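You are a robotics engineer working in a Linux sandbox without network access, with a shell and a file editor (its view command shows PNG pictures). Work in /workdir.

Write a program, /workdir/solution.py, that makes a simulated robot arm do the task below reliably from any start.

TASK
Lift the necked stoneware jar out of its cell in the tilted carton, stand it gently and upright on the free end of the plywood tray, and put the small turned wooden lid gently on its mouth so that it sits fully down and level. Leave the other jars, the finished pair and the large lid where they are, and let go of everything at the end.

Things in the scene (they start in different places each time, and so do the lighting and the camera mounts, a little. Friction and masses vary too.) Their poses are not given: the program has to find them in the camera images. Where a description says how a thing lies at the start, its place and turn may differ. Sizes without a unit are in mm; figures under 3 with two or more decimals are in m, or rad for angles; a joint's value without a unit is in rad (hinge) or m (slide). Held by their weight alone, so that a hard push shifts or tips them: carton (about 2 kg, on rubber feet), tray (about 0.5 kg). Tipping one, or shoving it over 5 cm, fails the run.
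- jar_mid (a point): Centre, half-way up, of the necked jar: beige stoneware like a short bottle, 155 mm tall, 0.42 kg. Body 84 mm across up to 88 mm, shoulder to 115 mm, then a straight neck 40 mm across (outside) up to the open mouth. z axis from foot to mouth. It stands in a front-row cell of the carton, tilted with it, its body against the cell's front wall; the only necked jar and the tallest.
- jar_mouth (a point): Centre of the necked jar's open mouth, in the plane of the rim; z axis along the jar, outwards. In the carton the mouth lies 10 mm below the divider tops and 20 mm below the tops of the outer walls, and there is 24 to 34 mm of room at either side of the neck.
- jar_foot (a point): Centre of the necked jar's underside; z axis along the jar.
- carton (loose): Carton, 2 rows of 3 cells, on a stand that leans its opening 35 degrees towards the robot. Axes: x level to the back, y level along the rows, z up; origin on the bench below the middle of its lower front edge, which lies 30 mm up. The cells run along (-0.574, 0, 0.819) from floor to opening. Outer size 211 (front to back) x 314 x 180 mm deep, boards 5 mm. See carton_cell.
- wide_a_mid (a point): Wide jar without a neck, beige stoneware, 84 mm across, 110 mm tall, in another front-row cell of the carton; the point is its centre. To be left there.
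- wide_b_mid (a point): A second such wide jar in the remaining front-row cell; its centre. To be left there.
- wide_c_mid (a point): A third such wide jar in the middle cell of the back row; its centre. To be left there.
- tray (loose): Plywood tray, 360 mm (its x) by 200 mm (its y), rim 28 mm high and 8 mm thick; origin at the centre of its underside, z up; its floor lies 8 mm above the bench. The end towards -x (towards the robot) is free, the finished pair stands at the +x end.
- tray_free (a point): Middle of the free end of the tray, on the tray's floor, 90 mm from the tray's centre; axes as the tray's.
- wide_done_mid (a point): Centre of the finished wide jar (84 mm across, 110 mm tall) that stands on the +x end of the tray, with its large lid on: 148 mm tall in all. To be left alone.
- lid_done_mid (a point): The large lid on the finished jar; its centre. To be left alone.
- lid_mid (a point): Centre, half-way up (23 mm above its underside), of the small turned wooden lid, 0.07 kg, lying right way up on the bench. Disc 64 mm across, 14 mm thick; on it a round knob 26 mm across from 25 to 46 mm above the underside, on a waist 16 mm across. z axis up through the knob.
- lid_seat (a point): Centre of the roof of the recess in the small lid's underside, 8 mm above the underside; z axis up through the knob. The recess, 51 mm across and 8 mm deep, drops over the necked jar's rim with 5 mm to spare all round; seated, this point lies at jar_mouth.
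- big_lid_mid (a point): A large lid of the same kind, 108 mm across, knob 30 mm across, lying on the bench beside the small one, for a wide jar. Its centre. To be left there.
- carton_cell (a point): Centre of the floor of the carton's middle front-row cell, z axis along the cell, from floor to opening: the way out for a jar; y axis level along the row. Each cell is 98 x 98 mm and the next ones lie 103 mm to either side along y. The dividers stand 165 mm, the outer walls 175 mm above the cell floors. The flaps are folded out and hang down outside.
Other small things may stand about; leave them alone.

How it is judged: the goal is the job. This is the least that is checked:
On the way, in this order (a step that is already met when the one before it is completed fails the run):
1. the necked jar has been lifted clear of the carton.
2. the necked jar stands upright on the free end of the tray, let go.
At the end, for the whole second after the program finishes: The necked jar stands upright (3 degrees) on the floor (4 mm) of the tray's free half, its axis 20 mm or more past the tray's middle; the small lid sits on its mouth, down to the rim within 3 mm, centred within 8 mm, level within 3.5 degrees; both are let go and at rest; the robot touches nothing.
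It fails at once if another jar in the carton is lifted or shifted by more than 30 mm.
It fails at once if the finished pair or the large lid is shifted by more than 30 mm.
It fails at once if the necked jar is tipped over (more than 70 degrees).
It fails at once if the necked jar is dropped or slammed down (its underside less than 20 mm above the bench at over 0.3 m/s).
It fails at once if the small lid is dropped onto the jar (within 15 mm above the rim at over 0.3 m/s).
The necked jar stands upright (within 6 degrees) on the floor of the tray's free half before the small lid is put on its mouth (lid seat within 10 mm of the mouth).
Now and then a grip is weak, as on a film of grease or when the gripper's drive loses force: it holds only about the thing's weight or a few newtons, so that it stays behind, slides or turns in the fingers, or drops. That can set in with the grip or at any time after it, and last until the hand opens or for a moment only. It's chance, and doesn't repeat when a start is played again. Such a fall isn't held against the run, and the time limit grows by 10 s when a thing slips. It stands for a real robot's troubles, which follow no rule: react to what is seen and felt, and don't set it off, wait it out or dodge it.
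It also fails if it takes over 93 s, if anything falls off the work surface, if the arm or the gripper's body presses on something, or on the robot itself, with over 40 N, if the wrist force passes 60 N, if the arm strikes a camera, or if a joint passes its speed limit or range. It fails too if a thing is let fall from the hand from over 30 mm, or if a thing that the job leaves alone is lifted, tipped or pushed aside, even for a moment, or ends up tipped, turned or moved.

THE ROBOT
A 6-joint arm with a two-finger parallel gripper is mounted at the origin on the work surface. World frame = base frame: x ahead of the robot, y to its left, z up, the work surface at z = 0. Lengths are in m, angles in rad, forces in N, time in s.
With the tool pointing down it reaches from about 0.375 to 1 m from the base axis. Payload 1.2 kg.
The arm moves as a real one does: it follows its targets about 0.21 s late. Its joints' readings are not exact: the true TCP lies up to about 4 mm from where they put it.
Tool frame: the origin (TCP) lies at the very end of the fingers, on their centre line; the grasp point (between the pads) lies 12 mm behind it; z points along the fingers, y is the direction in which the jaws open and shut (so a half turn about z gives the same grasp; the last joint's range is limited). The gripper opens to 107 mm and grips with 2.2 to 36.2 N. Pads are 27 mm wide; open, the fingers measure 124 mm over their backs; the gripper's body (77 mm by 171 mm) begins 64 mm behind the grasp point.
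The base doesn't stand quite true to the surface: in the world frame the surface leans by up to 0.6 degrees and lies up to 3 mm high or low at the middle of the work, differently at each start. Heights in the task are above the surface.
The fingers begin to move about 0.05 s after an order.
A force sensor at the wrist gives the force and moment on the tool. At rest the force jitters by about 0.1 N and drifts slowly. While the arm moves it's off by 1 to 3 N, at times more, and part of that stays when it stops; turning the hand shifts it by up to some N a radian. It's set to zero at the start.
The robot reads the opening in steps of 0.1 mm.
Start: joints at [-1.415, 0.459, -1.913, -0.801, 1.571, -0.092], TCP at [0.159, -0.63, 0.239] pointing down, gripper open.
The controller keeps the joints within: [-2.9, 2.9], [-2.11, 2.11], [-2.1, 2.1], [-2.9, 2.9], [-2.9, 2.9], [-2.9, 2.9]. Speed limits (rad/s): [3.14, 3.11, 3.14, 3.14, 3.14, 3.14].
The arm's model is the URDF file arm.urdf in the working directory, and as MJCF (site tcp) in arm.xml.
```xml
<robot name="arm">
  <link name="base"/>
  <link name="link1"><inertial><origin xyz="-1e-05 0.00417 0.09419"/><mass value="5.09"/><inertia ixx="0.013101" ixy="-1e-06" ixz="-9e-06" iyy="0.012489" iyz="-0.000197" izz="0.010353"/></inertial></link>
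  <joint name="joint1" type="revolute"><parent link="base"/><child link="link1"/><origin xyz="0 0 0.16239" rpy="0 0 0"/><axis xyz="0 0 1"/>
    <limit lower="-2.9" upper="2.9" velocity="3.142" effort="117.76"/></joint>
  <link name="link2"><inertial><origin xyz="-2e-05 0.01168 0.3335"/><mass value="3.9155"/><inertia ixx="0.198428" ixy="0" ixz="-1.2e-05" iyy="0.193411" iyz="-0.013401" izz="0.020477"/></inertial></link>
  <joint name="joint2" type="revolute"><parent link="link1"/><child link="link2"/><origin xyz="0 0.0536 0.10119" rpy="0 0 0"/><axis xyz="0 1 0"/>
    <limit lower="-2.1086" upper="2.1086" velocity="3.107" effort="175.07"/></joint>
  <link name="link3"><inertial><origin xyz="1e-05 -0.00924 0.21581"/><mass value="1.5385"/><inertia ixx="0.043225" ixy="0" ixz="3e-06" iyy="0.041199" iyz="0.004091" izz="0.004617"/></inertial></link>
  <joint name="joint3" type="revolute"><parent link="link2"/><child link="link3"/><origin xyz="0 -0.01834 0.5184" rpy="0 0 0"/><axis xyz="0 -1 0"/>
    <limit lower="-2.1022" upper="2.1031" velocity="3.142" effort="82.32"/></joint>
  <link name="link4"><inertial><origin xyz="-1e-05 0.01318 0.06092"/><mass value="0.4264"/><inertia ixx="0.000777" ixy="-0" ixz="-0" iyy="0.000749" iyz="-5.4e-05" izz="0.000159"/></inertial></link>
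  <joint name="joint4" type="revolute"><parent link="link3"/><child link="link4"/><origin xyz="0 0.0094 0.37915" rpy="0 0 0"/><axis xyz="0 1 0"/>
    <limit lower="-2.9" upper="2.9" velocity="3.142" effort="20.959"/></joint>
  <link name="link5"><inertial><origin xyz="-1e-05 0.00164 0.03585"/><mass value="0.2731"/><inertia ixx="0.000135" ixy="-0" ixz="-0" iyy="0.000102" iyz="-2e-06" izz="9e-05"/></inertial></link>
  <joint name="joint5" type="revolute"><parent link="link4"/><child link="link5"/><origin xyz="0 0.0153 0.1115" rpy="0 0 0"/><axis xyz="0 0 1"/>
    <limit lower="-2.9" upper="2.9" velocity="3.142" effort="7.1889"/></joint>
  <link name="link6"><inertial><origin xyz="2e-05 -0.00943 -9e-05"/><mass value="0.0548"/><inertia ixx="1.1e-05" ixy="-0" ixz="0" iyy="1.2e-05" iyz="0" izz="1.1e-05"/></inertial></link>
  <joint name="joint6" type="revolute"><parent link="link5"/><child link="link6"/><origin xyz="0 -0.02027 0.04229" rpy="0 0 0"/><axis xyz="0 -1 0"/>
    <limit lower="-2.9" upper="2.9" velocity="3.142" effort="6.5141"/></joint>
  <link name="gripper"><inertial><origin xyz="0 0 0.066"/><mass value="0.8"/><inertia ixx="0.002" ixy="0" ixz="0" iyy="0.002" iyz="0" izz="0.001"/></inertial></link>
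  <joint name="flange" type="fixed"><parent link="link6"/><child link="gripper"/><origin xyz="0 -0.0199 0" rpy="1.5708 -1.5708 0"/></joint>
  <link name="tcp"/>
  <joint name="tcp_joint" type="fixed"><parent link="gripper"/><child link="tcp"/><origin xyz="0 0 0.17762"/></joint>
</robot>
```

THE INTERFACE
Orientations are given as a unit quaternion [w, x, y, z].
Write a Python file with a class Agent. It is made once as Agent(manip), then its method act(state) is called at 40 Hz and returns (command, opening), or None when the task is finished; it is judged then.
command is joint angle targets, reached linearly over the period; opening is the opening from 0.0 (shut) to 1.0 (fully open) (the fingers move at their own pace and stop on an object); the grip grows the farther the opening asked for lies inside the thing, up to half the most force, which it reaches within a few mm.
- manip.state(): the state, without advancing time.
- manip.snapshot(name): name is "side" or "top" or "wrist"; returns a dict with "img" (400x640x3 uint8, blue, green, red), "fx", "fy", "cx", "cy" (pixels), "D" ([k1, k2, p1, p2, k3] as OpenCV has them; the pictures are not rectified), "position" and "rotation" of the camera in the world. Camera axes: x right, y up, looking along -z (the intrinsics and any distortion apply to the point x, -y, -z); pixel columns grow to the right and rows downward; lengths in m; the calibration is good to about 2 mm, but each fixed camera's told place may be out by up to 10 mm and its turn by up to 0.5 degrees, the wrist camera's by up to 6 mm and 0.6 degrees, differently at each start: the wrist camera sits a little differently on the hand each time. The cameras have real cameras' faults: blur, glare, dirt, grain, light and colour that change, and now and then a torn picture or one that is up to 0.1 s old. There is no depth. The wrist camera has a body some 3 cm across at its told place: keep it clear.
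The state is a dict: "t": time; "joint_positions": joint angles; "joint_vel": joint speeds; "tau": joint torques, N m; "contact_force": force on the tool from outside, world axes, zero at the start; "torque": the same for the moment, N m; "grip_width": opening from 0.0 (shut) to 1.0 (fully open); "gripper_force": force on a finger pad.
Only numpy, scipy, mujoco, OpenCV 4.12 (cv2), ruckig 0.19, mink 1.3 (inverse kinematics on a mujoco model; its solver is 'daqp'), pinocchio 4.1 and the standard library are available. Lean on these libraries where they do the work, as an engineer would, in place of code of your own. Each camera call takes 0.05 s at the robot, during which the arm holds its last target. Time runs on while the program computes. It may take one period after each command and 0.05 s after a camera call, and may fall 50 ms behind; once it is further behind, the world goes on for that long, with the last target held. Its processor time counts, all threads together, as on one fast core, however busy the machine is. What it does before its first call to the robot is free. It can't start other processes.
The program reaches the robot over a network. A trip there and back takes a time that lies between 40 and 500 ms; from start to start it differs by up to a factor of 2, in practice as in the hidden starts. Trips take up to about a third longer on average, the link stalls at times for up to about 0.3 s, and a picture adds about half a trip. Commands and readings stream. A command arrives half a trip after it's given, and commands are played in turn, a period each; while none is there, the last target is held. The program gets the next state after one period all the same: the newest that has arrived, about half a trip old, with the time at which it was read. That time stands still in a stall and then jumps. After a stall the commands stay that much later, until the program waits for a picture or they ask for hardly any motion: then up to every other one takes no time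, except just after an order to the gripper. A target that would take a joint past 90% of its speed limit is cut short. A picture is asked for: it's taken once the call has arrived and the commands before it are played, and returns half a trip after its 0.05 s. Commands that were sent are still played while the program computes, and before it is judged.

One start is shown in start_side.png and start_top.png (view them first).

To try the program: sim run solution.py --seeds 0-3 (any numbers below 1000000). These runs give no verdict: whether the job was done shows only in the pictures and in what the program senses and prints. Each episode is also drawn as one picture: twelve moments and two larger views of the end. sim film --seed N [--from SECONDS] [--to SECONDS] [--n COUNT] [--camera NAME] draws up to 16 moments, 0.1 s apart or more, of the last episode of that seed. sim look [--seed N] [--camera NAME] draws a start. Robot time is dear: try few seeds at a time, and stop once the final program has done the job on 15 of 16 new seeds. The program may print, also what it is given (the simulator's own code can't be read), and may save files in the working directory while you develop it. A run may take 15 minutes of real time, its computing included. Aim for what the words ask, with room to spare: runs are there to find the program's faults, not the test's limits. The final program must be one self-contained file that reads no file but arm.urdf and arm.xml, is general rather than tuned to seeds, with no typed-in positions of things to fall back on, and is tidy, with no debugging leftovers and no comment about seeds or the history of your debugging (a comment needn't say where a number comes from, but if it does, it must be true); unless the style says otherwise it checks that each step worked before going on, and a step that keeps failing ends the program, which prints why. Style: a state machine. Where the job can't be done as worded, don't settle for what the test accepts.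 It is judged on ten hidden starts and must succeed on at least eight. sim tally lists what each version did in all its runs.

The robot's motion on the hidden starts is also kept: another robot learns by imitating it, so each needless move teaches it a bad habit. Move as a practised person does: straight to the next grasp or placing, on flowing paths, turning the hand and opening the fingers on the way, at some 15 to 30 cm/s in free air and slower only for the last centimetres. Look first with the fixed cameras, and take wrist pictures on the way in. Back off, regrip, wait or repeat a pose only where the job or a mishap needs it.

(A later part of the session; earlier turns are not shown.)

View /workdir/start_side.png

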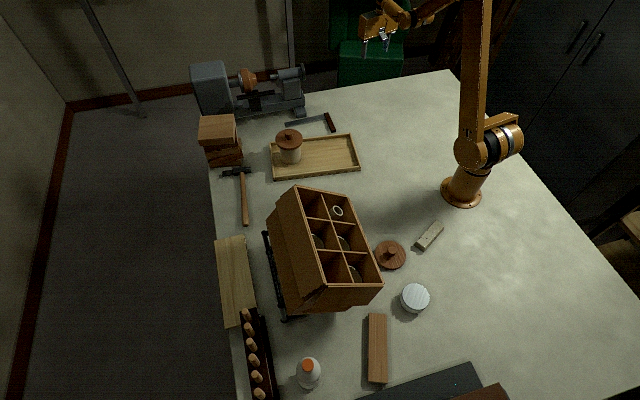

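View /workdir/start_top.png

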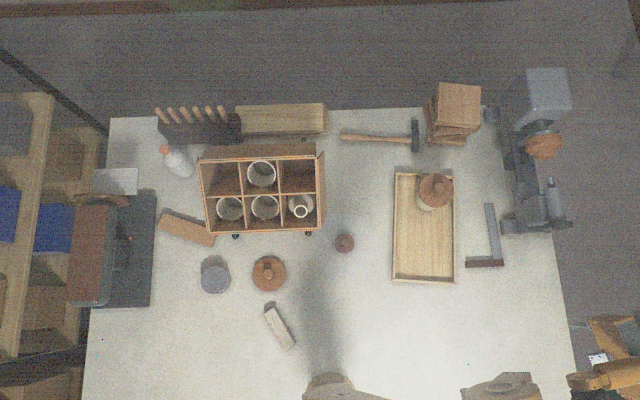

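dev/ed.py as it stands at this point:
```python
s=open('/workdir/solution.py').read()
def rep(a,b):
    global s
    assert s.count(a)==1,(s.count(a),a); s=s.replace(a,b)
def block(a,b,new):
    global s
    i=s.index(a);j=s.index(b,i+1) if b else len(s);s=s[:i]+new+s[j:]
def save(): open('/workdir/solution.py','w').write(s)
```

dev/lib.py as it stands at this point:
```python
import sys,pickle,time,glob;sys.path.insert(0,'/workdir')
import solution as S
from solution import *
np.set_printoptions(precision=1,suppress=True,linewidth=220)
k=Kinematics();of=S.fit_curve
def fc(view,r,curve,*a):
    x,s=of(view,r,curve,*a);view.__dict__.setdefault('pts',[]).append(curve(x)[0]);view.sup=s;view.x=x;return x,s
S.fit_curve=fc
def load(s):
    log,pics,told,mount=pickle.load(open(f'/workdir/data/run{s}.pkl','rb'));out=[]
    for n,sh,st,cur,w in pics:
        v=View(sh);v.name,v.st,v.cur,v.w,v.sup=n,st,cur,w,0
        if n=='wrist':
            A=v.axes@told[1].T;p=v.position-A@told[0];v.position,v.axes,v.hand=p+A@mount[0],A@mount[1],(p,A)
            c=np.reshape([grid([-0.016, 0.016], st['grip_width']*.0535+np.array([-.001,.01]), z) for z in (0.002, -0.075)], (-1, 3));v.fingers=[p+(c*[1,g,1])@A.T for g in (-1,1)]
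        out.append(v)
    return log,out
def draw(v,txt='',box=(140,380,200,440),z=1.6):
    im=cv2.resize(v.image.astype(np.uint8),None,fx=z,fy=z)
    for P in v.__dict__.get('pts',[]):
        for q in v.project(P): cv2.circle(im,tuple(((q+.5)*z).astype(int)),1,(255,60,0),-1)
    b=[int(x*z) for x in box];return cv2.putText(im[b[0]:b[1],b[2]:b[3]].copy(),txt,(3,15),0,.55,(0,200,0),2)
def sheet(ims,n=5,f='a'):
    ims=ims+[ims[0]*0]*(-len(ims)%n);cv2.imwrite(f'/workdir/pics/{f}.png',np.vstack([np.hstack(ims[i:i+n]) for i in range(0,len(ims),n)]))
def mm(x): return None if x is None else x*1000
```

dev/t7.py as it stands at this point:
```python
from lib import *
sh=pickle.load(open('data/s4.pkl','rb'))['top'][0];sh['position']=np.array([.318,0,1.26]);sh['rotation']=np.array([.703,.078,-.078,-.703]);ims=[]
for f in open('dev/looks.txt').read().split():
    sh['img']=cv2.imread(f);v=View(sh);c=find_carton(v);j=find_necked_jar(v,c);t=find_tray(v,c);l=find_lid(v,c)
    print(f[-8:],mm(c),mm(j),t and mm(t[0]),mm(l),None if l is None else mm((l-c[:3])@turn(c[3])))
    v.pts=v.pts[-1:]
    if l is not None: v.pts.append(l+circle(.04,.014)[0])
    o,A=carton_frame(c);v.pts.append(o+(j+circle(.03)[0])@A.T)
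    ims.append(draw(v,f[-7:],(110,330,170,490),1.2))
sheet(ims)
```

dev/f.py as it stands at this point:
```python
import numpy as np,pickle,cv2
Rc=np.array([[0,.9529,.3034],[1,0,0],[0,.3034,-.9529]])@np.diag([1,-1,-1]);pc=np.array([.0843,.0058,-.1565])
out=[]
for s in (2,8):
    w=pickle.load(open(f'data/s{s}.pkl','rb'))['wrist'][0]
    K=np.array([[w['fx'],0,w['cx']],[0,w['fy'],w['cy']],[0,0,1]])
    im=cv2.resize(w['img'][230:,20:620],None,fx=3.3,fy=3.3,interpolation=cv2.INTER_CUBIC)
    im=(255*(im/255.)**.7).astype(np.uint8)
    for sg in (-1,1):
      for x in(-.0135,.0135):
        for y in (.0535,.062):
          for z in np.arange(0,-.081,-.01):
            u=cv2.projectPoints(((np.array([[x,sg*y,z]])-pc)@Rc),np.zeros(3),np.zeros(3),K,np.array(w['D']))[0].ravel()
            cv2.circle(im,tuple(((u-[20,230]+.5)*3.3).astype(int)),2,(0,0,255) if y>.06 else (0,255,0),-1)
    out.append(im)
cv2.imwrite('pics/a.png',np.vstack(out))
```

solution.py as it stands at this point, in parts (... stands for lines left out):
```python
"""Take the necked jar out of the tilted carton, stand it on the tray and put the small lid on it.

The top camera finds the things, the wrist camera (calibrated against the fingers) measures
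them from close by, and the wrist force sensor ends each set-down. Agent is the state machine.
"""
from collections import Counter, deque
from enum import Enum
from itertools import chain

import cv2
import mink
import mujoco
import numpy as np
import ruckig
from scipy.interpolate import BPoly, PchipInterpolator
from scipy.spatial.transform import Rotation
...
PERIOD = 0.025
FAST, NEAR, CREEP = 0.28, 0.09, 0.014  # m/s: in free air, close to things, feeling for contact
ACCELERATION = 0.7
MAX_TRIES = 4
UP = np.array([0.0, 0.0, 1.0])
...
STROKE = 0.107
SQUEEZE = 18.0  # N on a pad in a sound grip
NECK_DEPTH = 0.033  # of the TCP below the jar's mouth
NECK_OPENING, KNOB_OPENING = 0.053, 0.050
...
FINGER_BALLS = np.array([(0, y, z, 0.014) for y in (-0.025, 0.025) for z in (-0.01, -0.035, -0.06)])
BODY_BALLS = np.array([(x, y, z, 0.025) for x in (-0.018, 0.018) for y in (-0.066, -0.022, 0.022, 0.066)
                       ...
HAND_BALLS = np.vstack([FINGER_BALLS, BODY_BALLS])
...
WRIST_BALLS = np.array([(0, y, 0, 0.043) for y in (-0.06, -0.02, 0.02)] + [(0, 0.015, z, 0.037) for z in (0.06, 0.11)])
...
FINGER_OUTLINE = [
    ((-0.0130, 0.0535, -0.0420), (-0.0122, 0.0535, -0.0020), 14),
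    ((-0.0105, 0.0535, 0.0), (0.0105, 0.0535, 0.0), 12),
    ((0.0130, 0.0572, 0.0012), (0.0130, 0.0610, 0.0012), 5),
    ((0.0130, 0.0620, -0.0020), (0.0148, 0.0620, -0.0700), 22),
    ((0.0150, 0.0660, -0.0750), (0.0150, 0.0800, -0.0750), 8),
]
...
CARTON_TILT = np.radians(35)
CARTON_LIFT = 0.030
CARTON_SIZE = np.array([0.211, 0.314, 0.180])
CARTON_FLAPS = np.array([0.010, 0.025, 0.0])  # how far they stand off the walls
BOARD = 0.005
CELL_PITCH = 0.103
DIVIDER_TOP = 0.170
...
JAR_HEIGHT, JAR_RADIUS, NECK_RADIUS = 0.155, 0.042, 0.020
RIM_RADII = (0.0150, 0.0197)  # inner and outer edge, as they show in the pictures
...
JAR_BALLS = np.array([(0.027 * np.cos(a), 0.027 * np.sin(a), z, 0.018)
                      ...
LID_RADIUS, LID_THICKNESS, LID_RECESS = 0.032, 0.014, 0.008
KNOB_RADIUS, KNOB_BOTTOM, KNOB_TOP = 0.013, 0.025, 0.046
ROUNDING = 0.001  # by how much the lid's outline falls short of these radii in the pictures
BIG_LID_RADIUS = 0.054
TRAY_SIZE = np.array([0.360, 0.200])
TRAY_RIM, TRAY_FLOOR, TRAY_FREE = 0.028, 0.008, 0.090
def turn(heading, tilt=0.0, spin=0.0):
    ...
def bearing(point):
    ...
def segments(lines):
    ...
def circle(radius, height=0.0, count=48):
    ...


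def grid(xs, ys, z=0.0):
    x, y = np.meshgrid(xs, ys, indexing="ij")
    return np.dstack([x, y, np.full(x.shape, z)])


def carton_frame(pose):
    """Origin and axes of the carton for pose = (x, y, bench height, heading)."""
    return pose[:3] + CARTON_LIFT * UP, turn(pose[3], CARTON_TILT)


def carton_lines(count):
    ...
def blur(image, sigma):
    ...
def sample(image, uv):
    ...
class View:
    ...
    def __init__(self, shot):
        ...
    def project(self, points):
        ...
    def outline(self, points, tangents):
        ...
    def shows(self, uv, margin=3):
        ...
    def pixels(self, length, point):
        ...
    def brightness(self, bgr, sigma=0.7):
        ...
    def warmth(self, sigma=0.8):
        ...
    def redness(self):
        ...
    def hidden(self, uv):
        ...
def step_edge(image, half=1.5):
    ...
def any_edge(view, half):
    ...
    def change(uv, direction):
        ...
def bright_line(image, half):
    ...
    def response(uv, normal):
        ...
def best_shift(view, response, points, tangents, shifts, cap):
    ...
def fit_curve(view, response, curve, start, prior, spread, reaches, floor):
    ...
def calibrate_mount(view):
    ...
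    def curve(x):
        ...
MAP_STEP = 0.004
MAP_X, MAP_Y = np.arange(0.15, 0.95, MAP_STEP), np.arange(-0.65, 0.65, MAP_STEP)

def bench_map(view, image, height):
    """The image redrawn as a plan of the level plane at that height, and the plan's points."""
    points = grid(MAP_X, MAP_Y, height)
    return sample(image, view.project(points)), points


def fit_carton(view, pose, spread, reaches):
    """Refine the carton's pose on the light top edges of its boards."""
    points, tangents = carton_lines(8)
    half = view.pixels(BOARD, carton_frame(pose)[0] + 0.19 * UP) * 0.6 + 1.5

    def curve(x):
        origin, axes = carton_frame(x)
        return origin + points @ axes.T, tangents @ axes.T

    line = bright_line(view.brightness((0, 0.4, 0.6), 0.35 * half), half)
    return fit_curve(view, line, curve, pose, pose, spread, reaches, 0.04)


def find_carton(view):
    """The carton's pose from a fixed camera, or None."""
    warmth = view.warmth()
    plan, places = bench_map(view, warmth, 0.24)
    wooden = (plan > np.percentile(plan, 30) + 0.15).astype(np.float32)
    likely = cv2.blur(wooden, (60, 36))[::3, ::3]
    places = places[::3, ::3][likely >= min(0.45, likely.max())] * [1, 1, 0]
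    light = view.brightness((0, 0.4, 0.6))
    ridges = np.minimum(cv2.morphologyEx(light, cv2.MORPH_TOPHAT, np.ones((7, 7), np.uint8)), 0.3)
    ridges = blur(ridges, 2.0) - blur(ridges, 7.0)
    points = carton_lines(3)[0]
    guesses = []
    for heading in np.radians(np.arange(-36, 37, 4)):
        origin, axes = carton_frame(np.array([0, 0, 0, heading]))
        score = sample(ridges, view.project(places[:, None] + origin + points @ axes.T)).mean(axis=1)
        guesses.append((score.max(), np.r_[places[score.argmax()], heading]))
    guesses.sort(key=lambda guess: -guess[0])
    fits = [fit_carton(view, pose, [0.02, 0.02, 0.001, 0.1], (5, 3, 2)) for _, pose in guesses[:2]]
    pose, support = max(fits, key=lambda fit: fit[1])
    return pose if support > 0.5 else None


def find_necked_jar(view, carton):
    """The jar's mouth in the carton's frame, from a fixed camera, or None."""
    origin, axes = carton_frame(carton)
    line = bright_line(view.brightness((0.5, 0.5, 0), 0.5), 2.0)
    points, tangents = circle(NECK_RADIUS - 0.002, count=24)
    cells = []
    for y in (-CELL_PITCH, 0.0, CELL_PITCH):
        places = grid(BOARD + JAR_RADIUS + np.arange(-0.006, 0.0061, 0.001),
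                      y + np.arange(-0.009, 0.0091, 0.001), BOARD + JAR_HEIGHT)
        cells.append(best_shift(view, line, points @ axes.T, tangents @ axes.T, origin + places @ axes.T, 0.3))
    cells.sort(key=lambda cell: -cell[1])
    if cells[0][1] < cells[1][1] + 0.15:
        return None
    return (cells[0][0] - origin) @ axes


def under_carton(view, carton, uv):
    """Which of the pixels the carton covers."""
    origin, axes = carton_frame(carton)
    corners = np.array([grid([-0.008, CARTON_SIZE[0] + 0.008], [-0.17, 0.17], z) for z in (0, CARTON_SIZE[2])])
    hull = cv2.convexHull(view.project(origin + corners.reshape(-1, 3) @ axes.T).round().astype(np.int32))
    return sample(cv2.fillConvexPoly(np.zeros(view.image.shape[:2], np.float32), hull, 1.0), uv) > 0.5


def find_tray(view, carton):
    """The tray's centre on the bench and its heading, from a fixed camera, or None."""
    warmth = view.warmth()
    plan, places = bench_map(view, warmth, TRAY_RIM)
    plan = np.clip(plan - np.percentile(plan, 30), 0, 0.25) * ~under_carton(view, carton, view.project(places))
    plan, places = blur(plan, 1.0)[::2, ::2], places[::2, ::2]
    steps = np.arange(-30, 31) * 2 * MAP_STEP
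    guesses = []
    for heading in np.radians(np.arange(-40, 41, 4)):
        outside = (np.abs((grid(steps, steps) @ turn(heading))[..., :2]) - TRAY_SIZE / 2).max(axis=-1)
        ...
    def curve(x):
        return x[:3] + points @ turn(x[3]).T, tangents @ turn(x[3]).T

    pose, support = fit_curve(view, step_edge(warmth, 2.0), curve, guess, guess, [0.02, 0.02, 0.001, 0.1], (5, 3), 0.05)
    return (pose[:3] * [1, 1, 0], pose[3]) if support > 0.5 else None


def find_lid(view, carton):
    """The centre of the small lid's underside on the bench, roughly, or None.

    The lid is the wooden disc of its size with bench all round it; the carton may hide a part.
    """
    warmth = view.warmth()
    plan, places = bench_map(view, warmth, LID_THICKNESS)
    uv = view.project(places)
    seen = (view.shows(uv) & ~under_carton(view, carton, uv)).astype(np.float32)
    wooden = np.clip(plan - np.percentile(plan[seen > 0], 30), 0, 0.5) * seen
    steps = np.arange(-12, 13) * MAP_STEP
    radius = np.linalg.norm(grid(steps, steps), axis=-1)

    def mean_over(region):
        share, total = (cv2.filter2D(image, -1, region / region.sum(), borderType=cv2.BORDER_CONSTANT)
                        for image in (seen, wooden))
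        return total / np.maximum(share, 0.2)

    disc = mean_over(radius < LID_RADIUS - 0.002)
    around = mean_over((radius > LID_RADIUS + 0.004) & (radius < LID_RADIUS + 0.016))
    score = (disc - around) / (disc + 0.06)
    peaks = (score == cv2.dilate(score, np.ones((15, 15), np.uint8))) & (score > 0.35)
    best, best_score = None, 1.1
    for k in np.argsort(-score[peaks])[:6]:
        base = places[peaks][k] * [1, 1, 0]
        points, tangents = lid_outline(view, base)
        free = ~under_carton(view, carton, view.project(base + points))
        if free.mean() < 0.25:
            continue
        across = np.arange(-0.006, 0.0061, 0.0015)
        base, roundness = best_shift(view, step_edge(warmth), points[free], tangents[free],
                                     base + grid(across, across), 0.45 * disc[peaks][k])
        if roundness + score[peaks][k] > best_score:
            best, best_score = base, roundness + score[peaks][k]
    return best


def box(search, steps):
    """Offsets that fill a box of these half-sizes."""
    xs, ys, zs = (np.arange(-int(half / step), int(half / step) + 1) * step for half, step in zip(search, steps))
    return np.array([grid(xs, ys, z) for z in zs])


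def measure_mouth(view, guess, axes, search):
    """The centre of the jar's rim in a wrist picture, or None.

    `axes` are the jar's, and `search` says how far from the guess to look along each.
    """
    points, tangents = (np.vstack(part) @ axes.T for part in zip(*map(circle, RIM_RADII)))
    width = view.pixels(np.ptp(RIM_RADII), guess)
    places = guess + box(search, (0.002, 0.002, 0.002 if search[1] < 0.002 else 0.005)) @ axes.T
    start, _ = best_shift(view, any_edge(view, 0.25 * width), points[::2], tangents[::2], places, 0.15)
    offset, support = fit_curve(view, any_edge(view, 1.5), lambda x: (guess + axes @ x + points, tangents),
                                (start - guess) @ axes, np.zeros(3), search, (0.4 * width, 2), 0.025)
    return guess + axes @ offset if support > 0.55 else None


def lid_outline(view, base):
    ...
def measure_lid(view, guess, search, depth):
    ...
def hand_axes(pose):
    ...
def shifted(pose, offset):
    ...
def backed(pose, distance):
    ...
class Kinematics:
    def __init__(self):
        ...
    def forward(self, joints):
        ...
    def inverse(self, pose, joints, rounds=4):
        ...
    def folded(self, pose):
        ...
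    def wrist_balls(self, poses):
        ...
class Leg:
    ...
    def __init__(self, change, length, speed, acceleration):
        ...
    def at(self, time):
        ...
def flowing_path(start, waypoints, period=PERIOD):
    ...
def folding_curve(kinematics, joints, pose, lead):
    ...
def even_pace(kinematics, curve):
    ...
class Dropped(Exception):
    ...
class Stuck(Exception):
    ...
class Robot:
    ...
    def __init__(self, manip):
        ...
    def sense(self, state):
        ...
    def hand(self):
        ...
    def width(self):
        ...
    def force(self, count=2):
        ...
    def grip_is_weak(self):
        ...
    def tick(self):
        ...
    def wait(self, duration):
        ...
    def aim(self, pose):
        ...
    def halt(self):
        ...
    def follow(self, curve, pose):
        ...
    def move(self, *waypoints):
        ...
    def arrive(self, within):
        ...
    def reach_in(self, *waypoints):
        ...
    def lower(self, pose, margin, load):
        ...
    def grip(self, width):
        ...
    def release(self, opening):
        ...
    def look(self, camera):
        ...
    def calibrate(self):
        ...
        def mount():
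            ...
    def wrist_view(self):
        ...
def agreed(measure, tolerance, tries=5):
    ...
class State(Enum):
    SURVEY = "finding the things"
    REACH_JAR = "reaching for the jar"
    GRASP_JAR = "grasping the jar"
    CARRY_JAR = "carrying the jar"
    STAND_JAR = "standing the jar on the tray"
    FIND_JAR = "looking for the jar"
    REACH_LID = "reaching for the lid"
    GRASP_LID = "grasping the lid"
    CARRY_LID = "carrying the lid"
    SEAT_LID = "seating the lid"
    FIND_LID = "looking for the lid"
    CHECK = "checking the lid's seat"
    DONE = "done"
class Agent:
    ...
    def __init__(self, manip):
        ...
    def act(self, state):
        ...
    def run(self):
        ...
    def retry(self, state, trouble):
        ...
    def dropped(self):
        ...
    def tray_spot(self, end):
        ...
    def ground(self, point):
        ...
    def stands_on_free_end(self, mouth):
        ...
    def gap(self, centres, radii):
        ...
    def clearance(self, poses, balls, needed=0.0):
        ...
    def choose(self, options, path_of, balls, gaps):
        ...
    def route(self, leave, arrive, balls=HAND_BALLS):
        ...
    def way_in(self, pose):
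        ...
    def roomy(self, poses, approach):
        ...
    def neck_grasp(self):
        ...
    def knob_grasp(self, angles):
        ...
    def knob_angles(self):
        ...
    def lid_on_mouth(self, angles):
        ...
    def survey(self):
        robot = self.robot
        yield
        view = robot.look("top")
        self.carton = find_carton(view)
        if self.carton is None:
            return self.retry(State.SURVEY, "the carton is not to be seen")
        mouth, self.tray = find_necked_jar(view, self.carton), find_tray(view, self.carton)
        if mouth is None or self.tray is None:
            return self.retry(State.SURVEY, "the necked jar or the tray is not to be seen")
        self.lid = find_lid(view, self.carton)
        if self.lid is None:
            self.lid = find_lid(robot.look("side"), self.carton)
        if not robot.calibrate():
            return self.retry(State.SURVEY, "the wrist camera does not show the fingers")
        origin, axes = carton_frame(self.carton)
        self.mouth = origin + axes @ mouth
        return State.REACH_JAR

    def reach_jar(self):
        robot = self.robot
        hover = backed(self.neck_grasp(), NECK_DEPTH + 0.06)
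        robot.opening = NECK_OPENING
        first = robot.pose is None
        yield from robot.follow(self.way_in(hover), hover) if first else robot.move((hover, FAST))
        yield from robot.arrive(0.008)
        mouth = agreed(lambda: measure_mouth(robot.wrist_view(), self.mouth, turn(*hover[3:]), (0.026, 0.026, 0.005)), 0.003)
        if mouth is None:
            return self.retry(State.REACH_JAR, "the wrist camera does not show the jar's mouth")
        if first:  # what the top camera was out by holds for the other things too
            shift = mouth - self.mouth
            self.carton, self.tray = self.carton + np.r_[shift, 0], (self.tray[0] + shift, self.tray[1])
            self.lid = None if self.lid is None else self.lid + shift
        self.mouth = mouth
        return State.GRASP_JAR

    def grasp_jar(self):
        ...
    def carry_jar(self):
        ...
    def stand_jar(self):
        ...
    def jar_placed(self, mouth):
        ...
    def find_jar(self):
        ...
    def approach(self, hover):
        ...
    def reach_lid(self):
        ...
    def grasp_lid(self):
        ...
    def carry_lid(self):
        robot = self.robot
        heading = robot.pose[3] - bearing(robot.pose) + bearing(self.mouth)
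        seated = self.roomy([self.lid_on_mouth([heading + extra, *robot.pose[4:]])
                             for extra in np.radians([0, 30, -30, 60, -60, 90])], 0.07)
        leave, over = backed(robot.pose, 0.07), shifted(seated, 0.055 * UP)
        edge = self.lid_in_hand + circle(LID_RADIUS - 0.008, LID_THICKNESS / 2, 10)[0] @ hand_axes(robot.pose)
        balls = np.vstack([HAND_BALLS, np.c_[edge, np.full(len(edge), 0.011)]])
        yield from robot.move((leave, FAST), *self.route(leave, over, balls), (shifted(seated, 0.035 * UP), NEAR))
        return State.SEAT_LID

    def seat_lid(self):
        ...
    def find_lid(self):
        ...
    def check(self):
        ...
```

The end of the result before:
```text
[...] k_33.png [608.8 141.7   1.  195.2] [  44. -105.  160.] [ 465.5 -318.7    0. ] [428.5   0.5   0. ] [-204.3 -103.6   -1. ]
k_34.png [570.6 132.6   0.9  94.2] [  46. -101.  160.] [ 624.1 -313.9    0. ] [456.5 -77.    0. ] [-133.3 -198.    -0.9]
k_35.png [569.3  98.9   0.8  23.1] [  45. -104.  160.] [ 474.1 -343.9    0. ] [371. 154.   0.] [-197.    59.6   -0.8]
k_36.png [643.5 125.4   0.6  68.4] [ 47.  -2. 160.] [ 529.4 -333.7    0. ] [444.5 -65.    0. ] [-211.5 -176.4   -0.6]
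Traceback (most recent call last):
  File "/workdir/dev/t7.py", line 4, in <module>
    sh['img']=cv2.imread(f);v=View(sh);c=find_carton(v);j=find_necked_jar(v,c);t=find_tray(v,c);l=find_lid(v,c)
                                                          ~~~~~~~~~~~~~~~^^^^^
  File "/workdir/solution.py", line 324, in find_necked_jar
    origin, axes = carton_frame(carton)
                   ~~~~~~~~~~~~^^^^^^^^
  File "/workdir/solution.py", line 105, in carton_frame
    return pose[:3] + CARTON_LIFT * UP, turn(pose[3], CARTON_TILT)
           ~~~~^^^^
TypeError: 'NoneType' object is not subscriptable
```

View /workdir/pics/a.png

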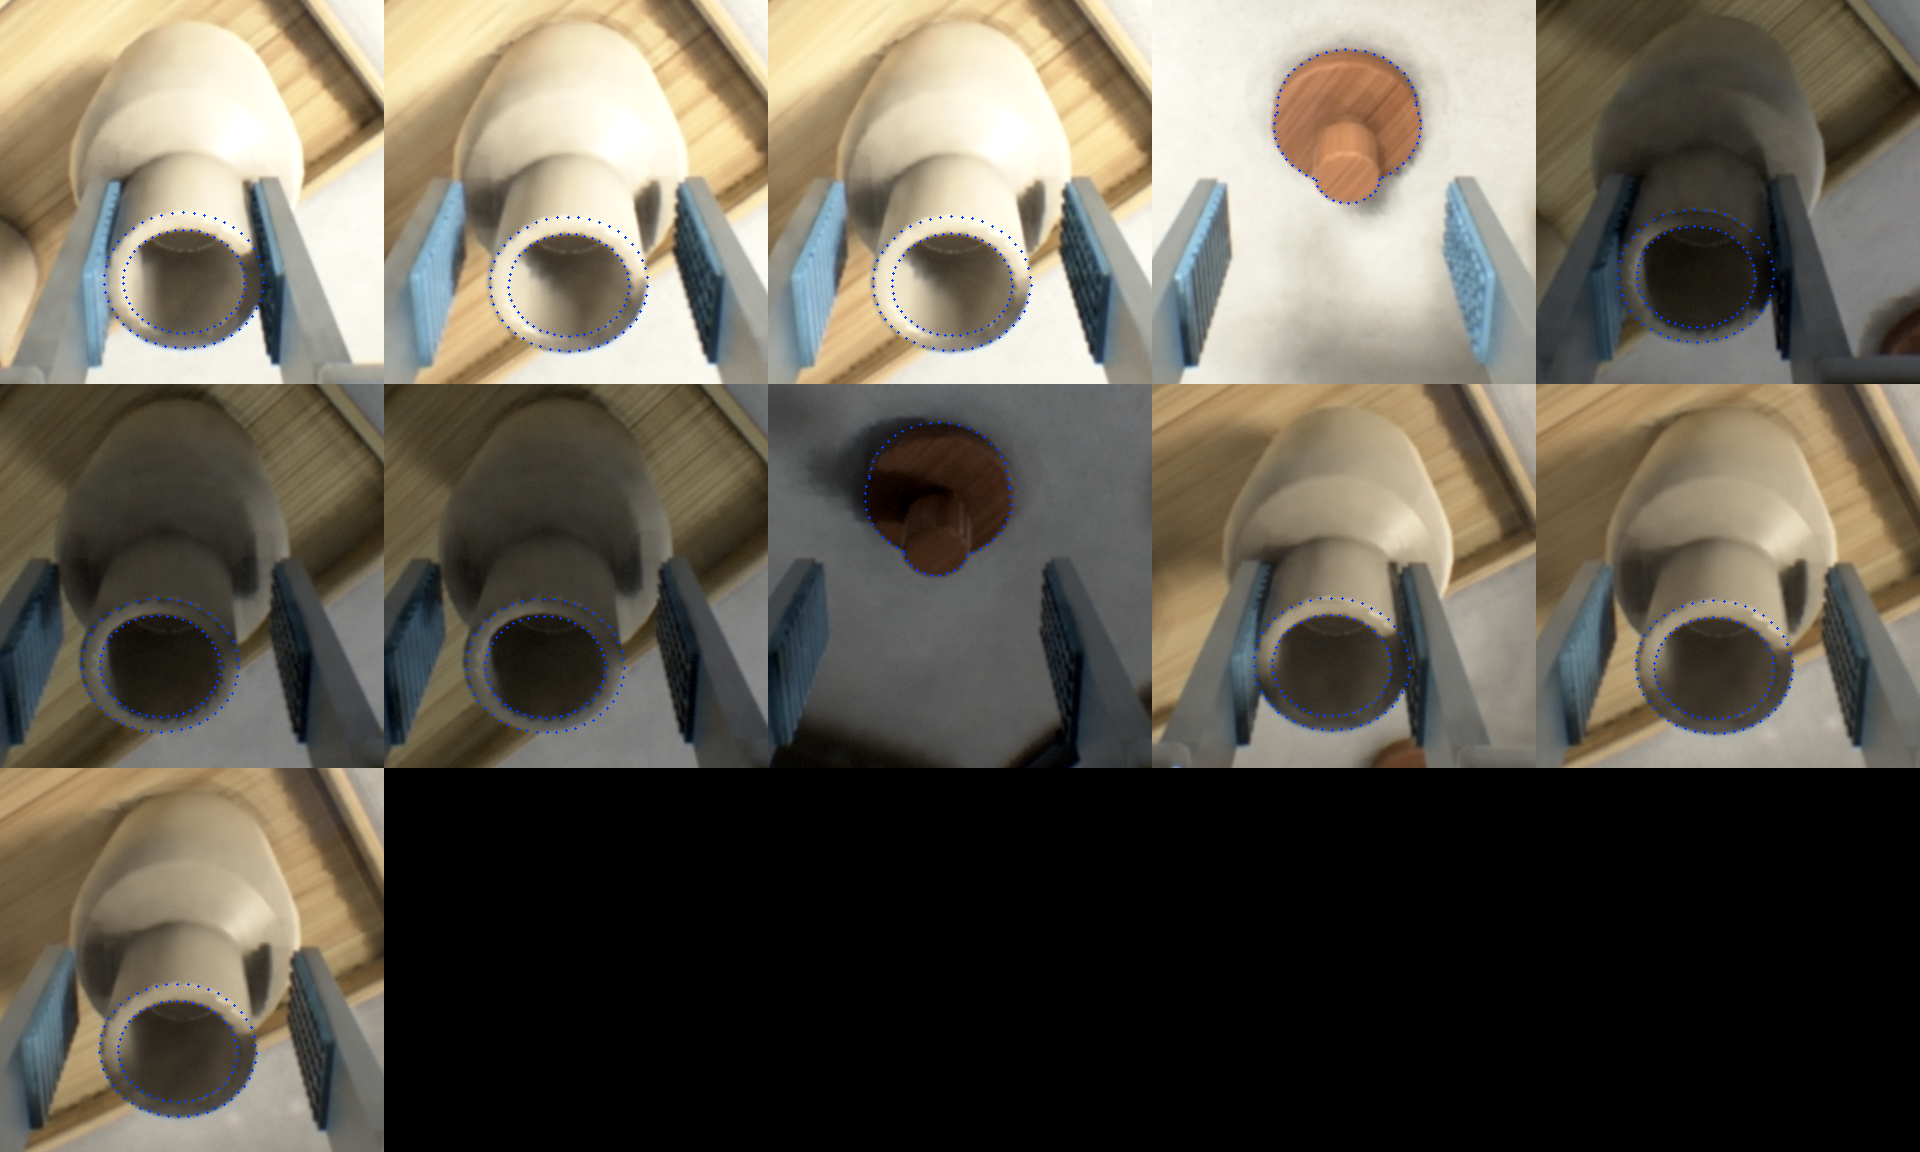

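```bash
cd /workdir; sed -i 's/c=find_carton(v);j=/c=find_carton(v);s0=v.sup\n    if c is None: print(f,"NONE",v.sup);ims.append(draw(v,f[-7:],(110,330,170,490),1.2));continue\n    j=/; s/print(f\[-8:\],/print(f[-8:],"%.2f"%s0,/' dev/t7.py; python3 dev/t7.py | cut -c1-110
```

View /workdir/pics/a.png

```text
k_14.png 0.88 [ 641.7  105.9    0.2 -227. ] [ 46. 101. 160.] [ 434.4 -305.8    0. ] [425.5  -6.    0. ] [-185.
k_15.png 0.82 [646.4 166.4   0.9 -59.6] [  47. -103.  160.] [ 507.  -280.6    0. ] [495. -29.   0.] [-139.5 -2
k_16.png 0.86 [ 665.9  143.2    0.2 -151.9] [ 49. 101. 160.] [ 562.7 -266.6    0. ] [509.5 -47.5   0. ] [-125.
k_17.png 0.84 [628.8 142.5   0.4 -51.2] [  48. -100.  160.] [ 473.1 -280.5    0. ] [395. 131.   0.] [-232.9  -
k_18.png 0.77 [572.  130.6   0.5 100.6] [  47. -104.  160.] [ 610.1 -296.9    0. ] [415.  147.5   0. ] [-154.5
k_19.png 0.75 [580.6 222.8   0.7  18.1] [  46. -102.  160.] [ 599.5 -286.4    0. ] [421.5 -91.5   0. ] [-164.8
k_20.png 0.46 [647.1 -17.1   0.6  39.8] [ 45.  -0. 160.] [ 484.5 -298.6    0. ] [482.  -17.5   0. ] [-165.    
k_21.png 0.89 [625.8 107.9   0.  -32.1] [ 48. 105. 160.] [ 504.7 -263.4    0. ] [418. 170.   0.] [-209.6   55.
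k_22.png 0.89 [605.5 164.    0.9  73.9] [ 47. 106. 160.] [ 518.3 -304.7    0. ] [458.    8.5   0. ] [-158.5 -1
k_23.png 0.93 [638.6 103.6  -0.3 -81.9] [ 48.  -1. 160.] [ 595.2 -317.3    0. ] [512.5 -85.    0. ] [-110.2 -1
k_24.png 0.83 [644.7  98.4   0.3 -91.8] [  49. -102.  160.] [ 540.9 -272.4    0. ] [484.5 167.    0. ] [-165.8
k_25.png 0.90 [620.5  79.8   0.1 -95.7] [ 49.  -0. 160.] [ 551.2 -244.     0. ] [499.  132.5   0. ] [-125.9   
k_26.png 0.93 [645.  164.1   0.4  38. ] [ 48. 102. 160.] [ 539.5 -257.5    0. ] [427. 174.   0.] [-217.4   18.
k_27.png 0.80 [ 597.4  137.3    0.8 -138. ] [ 46.  -2. 160.] [ 487.  -293.4    0. ] [461.5 116.5   0. ] [-131.
k_28.png 0.82 [611.6 181.3   0.8  89.3] [ 46. 105. 160.] [ 526.8 -289.2    0. ] [393.5 182.    0. ] [-217.1   
k_29.png 0.65 [597.8  31.3  -0.1 -12.2] [ 47.  -0. 160.] [ 479.5 -223.     0. ] [426.  115.5   0. ] [-172.9   
k_30.png 0.76 [600.2 180.8   0.7  44.6] [ 47.   4. 160.] [ 601.9 -272.4    0. ] [516.5 -43.5   0. ] [ -93.6 -2
k_31.png 0.82 [ 604.7  144.3    0.8 -150. ] [ 49.   3. 160.] [ 493.9 -278.1    0. ] [423. 154.   0.] [-181.1  
k_32.png 0.86 [570.  200.4  -0.2  59.7] [ 48.   2. 160.] [ 509.4 -262.     0. ] [444.5 -55.5   0. ] [-140.6 -2
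k_33.png 0.73 [608.8 141.7   1.  195.2] [  44. -105.  160.] [ 465.5 -318.7    0. ] [428.5   0.5   0. ] [-204.3
k_34.png 0.82 [570.6 132.6   0.9  94.2] [  46. -101.  160.] [ 624.1 -313.9    0. ] [456.5 -77.    0. ] [-133.3
k_35.png 0.56 [569.3  98.9   0.8  23.1] [  45. -104.  160.] [ 474.1 -343.9    0. ] [371. 154.   0.] [-197.    
k_36.png 0.62 [643.5 125.4   0.6  68.4] [ 47.  -2. 160.] [ 529.4 -333.7    0. ] [444.5 -65.    0. ] [-211.5 -1
/workdir/pics/look_37.png NONE 0.4485294117647059
k_38.png 0.60 [584.6 172.4   0.4 200.5] [  47. -100.  160.] [ 507.6 -324.2    0. ] [461.5 -91.5   0. ] [-173.1
k_39.png 0.68 [662.9 192.9   0.9 108.3] [ 46. 103. 160.] [ 557.4 -288.     0. ] [483.   84.5   0. ] [-190.5  -
k_40.png 0.90 [629.1 186.3   1.   46.6] [ 46. 107. 160.] [ 596.7 -249.3    0. ] [481.5 -23.5   0. ] [-157.2 -2
k_41.png 0.46 [631.8 125.8   0.7 -57. ] [  46. -104.  160.] [ 584.8 -348.7    0. ] [464.5 -29.    0. ] [-158.2
k_42.png 0.99 [593.6 145.9   0.9 285.7] [ 47. 103. 160.] [ 596.1 -308.3    0. ] [458. 115.   0.] [-138.8    8.
k_43.png 0.79 [662.1 162.7   0.9  71.2] [  46. -103.  160.] [ 457.  -304.2    0. ] [413.5 144.5   0. ] [-249.3
```

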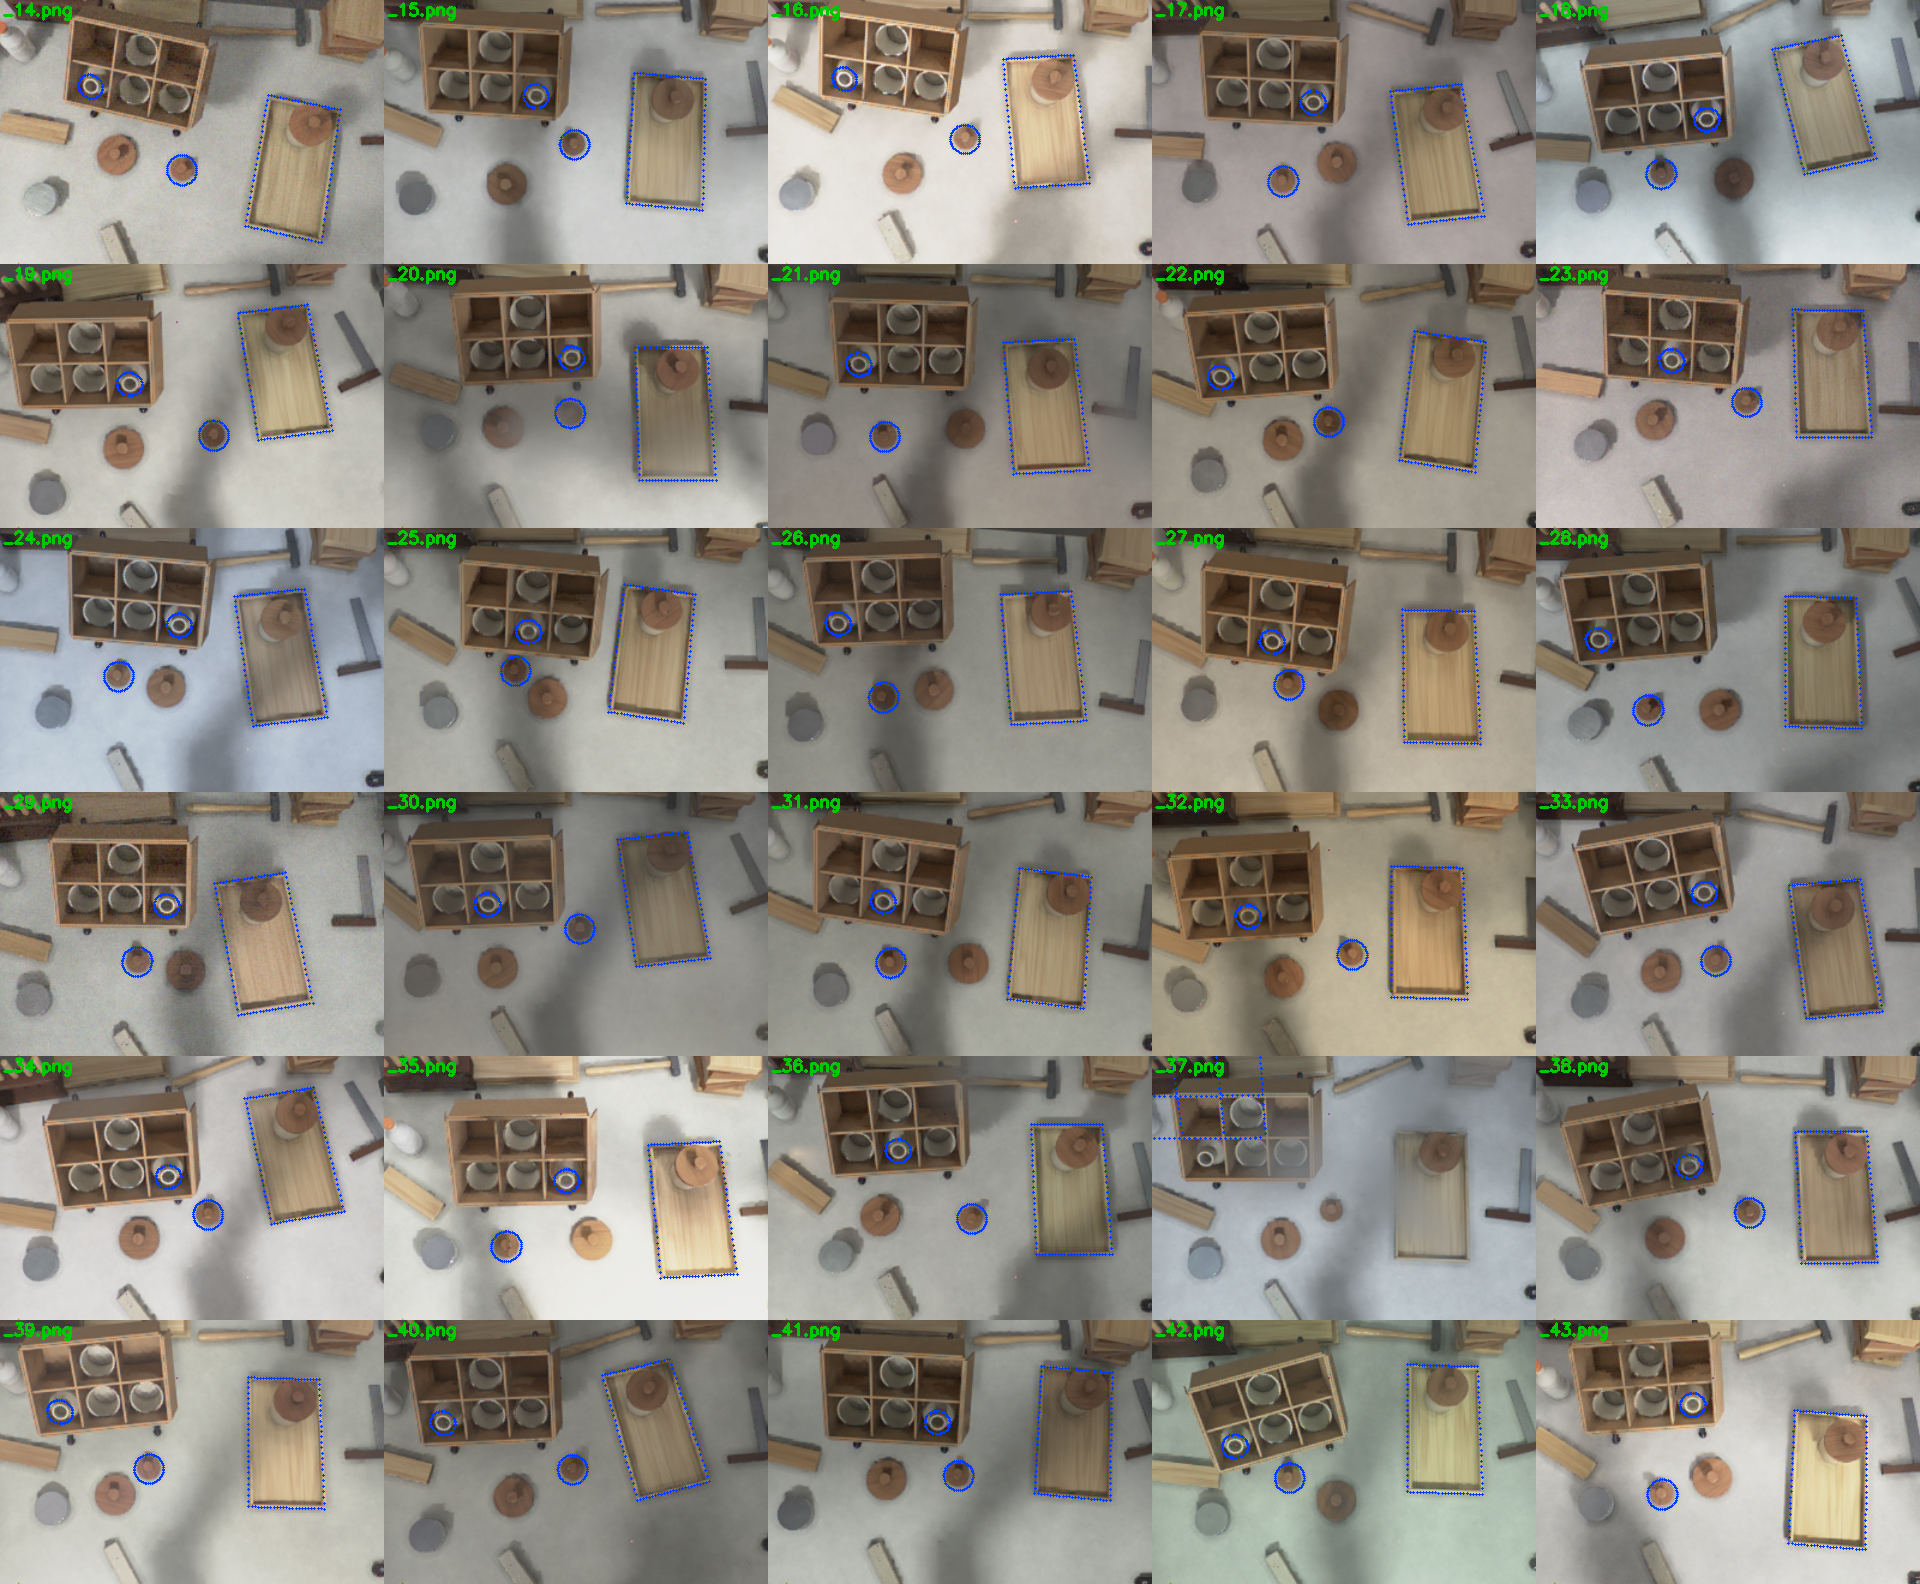

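```bash
cd /workdir; cat > dev/e5.py <<'E'
from ed import *
block("def fit_carton(","def under_carton",'''def find_carton(view):
    """The carton's pose from a fixed camera, or None.

    The light top edges of its boards form a grid. As a grid also fits when it is a cell off,
    the best few fits are told apart by whether all of their lines lie on cardboard.
    """
    warmth = view.warmth(1.5)
    plan, places = bench_map(view, warmth, 0.24)
    brown = np.clip((warmth - float(np.percentile(plan, 30)) - 0.04) / 0.08, 0, 1)
    likely = cv2.blur(bench_map(view, brown, 0.24)[0], (60, 36))[::3, ::3]
    places = places[::3, ::3][likely >= min(0.55, 0.8 * likely.max())] * [1, 1, 0]
    light = view.brightness((0, 0.4, 0.6), 0.8)
    light = light - blur(light, 4.0)
    light /= blur(np.abs(light), 8.0) + 0.02
    ridges = np.minimum(cv2.morphologyEx(light, cv2.MORPH_TOPHAT, np.ones((7, 7), np.uint8)), 2.0) * brown
    ridges = blur(ridges, 2.0) - 0.7 * blur(ridges, 7.0)
    points, tangents = carton_lines(3)
    headings = np.radians(np.arange(-36, 37, 4))
    scores = np.array([sample(ridges, view.project(places[:, None] + origin + points @ axes.T)).mean(axis=1)
                       for origin, axes in (carton_frame(np.r_[0, 0, 0, heading]) for heading in headings)])
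    points, tangents = carton_lines(8)

    def curve(x):
        origin, axes = carton_frame(x)
        return origin + points @ axes.T, tangents @ axes.T

    best, best_score = None, 0.55
    for _ in range(4):
        row, column = np.unravel_index(scores.argmax(), scores.shape)
        scores[:, np.linalg.norm(places - places[column], axis=1) < 0.05] = -1
        guess = np.r_[places[column], headings[row]]
        pose, support = fit_curve(view, bright_line(light, 2.5), curve, guess, guess, [0.02, 0.02, 0.001, 0.1], (5, 3, 2), 0.4)
        score = support - 2 * (sample(brown, view.project(curve(pose)[0])) < 0.1).mean()
        if score > best_score:
            best, best_score = pose, score
    return best


def find_necked_jar(view, carton):
    """The centre of the jar's mouth in the carton, from a fixed camera, or None."""
    origin, axes = carton_frame(carton)
    line = bright_line(view.brightness((0.5, 0.5, 0), 0.5), 2.0)
    points, tangents = (part @ axes.T for part in circle(np.mean(RIM_RADII), count=24))
    around = box((0.016, 0.02, 0), (0.001, 0.001, 1)) + [BOARD + JAR_RADIUS, 0, BOARD + JAR_HEIGHT]
    cells = [best_shift(view, line, points, tangents, origin + (around + [0, y, 0]) @ axes.T, 0.1)
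             for y in (-CELL_PITCH, 0.0, CELL_PITCH)]
    cells.sort(key=lambda cell: -cell[1])
    return cells[0][0] if cells[0][1] > max(0.6, cells[1][1] + 0.15) else None


''')
import ed
i=ed.s.index("def box(");j=ed.s.index("def measure_mouth");b=ed.s[i:j];ed.s=ed.s[:i]+ed.s[j:]
rep("def carton_frame(",b+"def carton_frame(")
rep("(0.4 * width, 2), 0.025)\n    return guess + axes @ offset if support > 0.55","(0.4 * width, 2), 0.015)\n    return guess + axes @ offset if support > 0.5")
rep("backed(robot.pose, 0.07), shifted(seated","backed(robot.pose, 0.05), shifted(seated")
block('''        view = robot.look("top")''','''    def reach_jar''','''        look = cache(robot.look)

        def find(finder, *known):
            found = (finder(look(camera), *known) for camera in ("top", "side"))
            return next((thing for thing in found if thing is not None), None)

        self.carton = find(find_carton)
        if self.carton is None:
            return self.retry(State.SURVEY, "the carton is not to be seen")
        self.mouth, self.tray, self.lid = (find(finder, self.carton) for finder in (find_necked_jar, find_tray, find_small_lid))
        if self.mouth is None or self.tray is None:
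            return self.retry(State.SURVEY, "the necked jar or the tray is not to be seen")
        if not robot.calibrate():
            return self.retry(State.SURVEY, "the wrist camera does not show the fingers")
        return State.REACH_JAR

''')
rep("def find_lid(view","def find_small_lid(view")
rep("from itertools","from functools import cache\nfrom itertools")
save()
E
python3 dev/e5.py; sed -i 's/find_lid/find_small_lid/; s/o+(j+circle(.03)\[0\])@A.T/j+circle(.03)[0]@A.T/; s/mm(j),/mm((j-carton_frame(c)[0])@carton_frame(c)[1]),/' dev/t7.py;  python3 dev/t7.py | cut -c1-70
cat > dev/t8.py <<'E'
from lib import *
from collections import Counter
rng=np.random.default_rng(0);C=Counter()
def smudge(sh,at):
    sh=dict(sh);im=sh['img'].astype(np.float32);y,x=np.mgrid[:400,:640];c=at+rng.normal(0,20,2);r=rng.uniform(20,50)
    a=(rng.uniform(.4,.8)*np.exp(-((x-c[0])**2+(y-c[1])**2)/2/r/r))[...,None]
    sh['img']=im*(1-a)+a*(.35*blur(im,6)+.65*np.median(im[280:340,400:500],axis=(0,1)));return View(sh)
def tag(x,y): return 'none' if x is None else 'ok' if np.linalg.norm(x[:2]-y[:2])<.03 else 'WRONG'
for s in range(16):
    D=pickle.load(open(f'data/s{s}.pkl','rb'));v=View(D['top'][0]);t0=time.process_time();c=find_carton(v);T=time.process_time()-t0;j=find_necked_jar(v,c);t=find_tray(v,c);l=find_small_lid(v,c)
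    def test(n,f):
        C[n,'carton',tag(find_carton(f(c[:3]+.22*UP)),c)]+=1;C[n,'jar',tag(find_necked_jar(f(j),c),j)]+=1
        x=find_tray(f(t[0]),c);C[n,'tray',tag(x and x[0],t[0])]+=1;C[n,'lid',tag(find_small_lid(f(l),c),l)]+=1
    test('side',lambda p:View(D['side'][0]))
    for i in range(6): test('smudge',lambda p:smudge(D['top'][i%3],v.project(p)))
    print(mm(c),'%.2f'%T,end=' ')
print();[print(x) for x in sorted(C.items())]
E
python3 dev/t8.py
```

```text
k_14.png 0.73 [ 641.7  105.9    0.1 -227.2] [ 45. 100. 160.] [ 434.4 -
k_15.png 0.63 [646.4 166.9   1.  -59.7] [  45. -105.  160.] [ 507.  -2
k_16.png 0.74 [ 666.   143.2   -0.1 -151.5] [ 47. 101. 160.] [ 562.7 -
k_17.png 0.68 [629.2 142.5   0.2 -51.4] [  46. -102.  160.] [ 473.1 -2
k_18.png 0.68 [572.  130.5   0.4 100.8] [  46. -106.  160.] [ 610.1 -2
k_19.png 0.45 [580.3 223.    0.8  18.8] [  44. -103.  160.] [ 599.5 -2
k_20.png 0.54 [642.   87.1   1.   39.7] [  45. -106.  160.] [ 484.5 -2
k_21.png 0.43 [626.1 107.9   0.  -32.9] [ 46. 105. 160.] [ 504.7 -263.
k_22.png 0.43 [605.6 164.1   0.9  75.1] [ 46. 104. 160.] [ 518.3 -304.
k_23.png 0.71 [638.6 103.7  -0.4 -82. ] [ 47.  -3. 160.] [ 595.2 -317.
k_24.png 0.74 [645.1  98.5  -0.  -91.9] [  47. -102.  160.] [ 540.9 -2
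k_25.png 0.51 [620.6  79.8  -0.1 -96.4] [ 47.   2. 160.] [ 551.2 -244.
k_26.png 0.68 [645.3 164.1   0.2  37.2] [ 46. 102. 160.] [ 539.5 -257.
k_27.png 0.44 [ 597.1  137.6    0.9 -135.2] [ 45.  -3. 160.] [ 487.  -
k_28.png 0.67 [610.9 181.1   1.   87.5] [ 45. 103. 160.] [ 526.8 -289.
k_29.png 0.76 [599.  134.7   0.1 -11.4] [  45. -105.  160.] [ 479.5 -2
k_30.png 0.65 [600.3 181.2   1.   45.6] [ 46.   2. 160.] [ 601.9 -272.
k_31.png 0.56 [ 604.7  145.3    1.  -147.6] [ 46.   1. 160.] [ 493.9 -
k_32.png 0.56 [570.1 200.5  -0.4  59.4] [ 47.   1. 160.] [ 509.4 -262.
k_33.png 0.60 [608.2 141.7   1.1 192.7] [  44. -106.  160.] [ 465.5 -3
k_34.png 0.49 [570.3 132.8   1.1  94.8] [  45. -101.  160.] [ 624.1 -3
k_35.png 0.54 [568.4  99.2   0.9  23. ] [  44. -104.  160.] [ 474.1 -3
k_36.png 0.68 [643.4 125.4   0.6  67.1] [ 45.  -2. 160.] [ 529.4 -333.
k_37.png 0.69 [623.2 202.   -0.7  -0.9] [ 47. 101. 160.] [ 509.2 -271.
k_38.png 0.41 [584.5 172.2   0.2 199. ] [ 46. -99. 160.] [ 507.6 -324.
k_39.png 0.63 [662.6 193.2   1.1 109.2] [ 45. 102. 160.] [ 557.4 -288.
k_40.png 0.40 [629.1 186.4   1.1  46.1] [ 45. 105. 160.] [ 596.7 -249.
k_41.png 0.48 [631.  126.7   0.9 -54.1] [  44. -105.  160.] [ 584.8 -3
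k_42.png 0.43 [593.8 146.    0.7 285.5] [ 45. 103. 160.] [ 596.1 -308.
k_43.png 0.35 [661.7 163.1   1.1  73.4] [  45. -105.  160.] [ 457.  -3
[591.3 238.    1.1 226.5] 0.15 [ 620.5  213.7    0.7 -131.1] 0.13 [607.8 180.5   1.1 -91.7] 0.14 [583.5 197.4   0.9 152.4] 0.09 [586.2 221.5   0.5  99.2] 0.10 [607.6 229.7   0.6 166.7] 0.09 [ 627.3  223.1    0.3 -106.6] 0.14 [561.4 191.6   0.9  38. ] 0.14 [618.6 195.5   0.9 156.2] 0.15 [593.7 165.5   0.9  24.5] 0.16 [610.3 151.7   0.8 -74. ] 0.13 [ 612.8  179.5    0.6 -163.7] 0.13 [ 636.2  170.2    0.8 -169. ] 0.15 [609.9 162.6   0.9  14.9] 0.15 [608.5  95.1   0.8 -82.1] 0.09 [645.4 194.    0.9  46.8] 0.09 
(('side', 'carton', 'ok'), 16)
(('side', 'jar', 'WRONG'), 1)
(('side', 'jar', 'none'), 1)
(('side', 'jar', 'ok'), 14)
(('side', 'lid', 'WRONG'), 6)
(('side', 'lid', 'ok'), 10)
(('side', 'tray', 'none'), 4)
(('side', 'tray', 'ok'), 12)
(('smudge', 'carton', 'ok'), 96)
(('smudge', 'jar', 'ok'), 96)
(('smudge', 'lid', 'WRONG'), 21)
(('smudge', 'lid', 'ok'), 75)
(('smudge', 'tray', 'ok'), 96)
```

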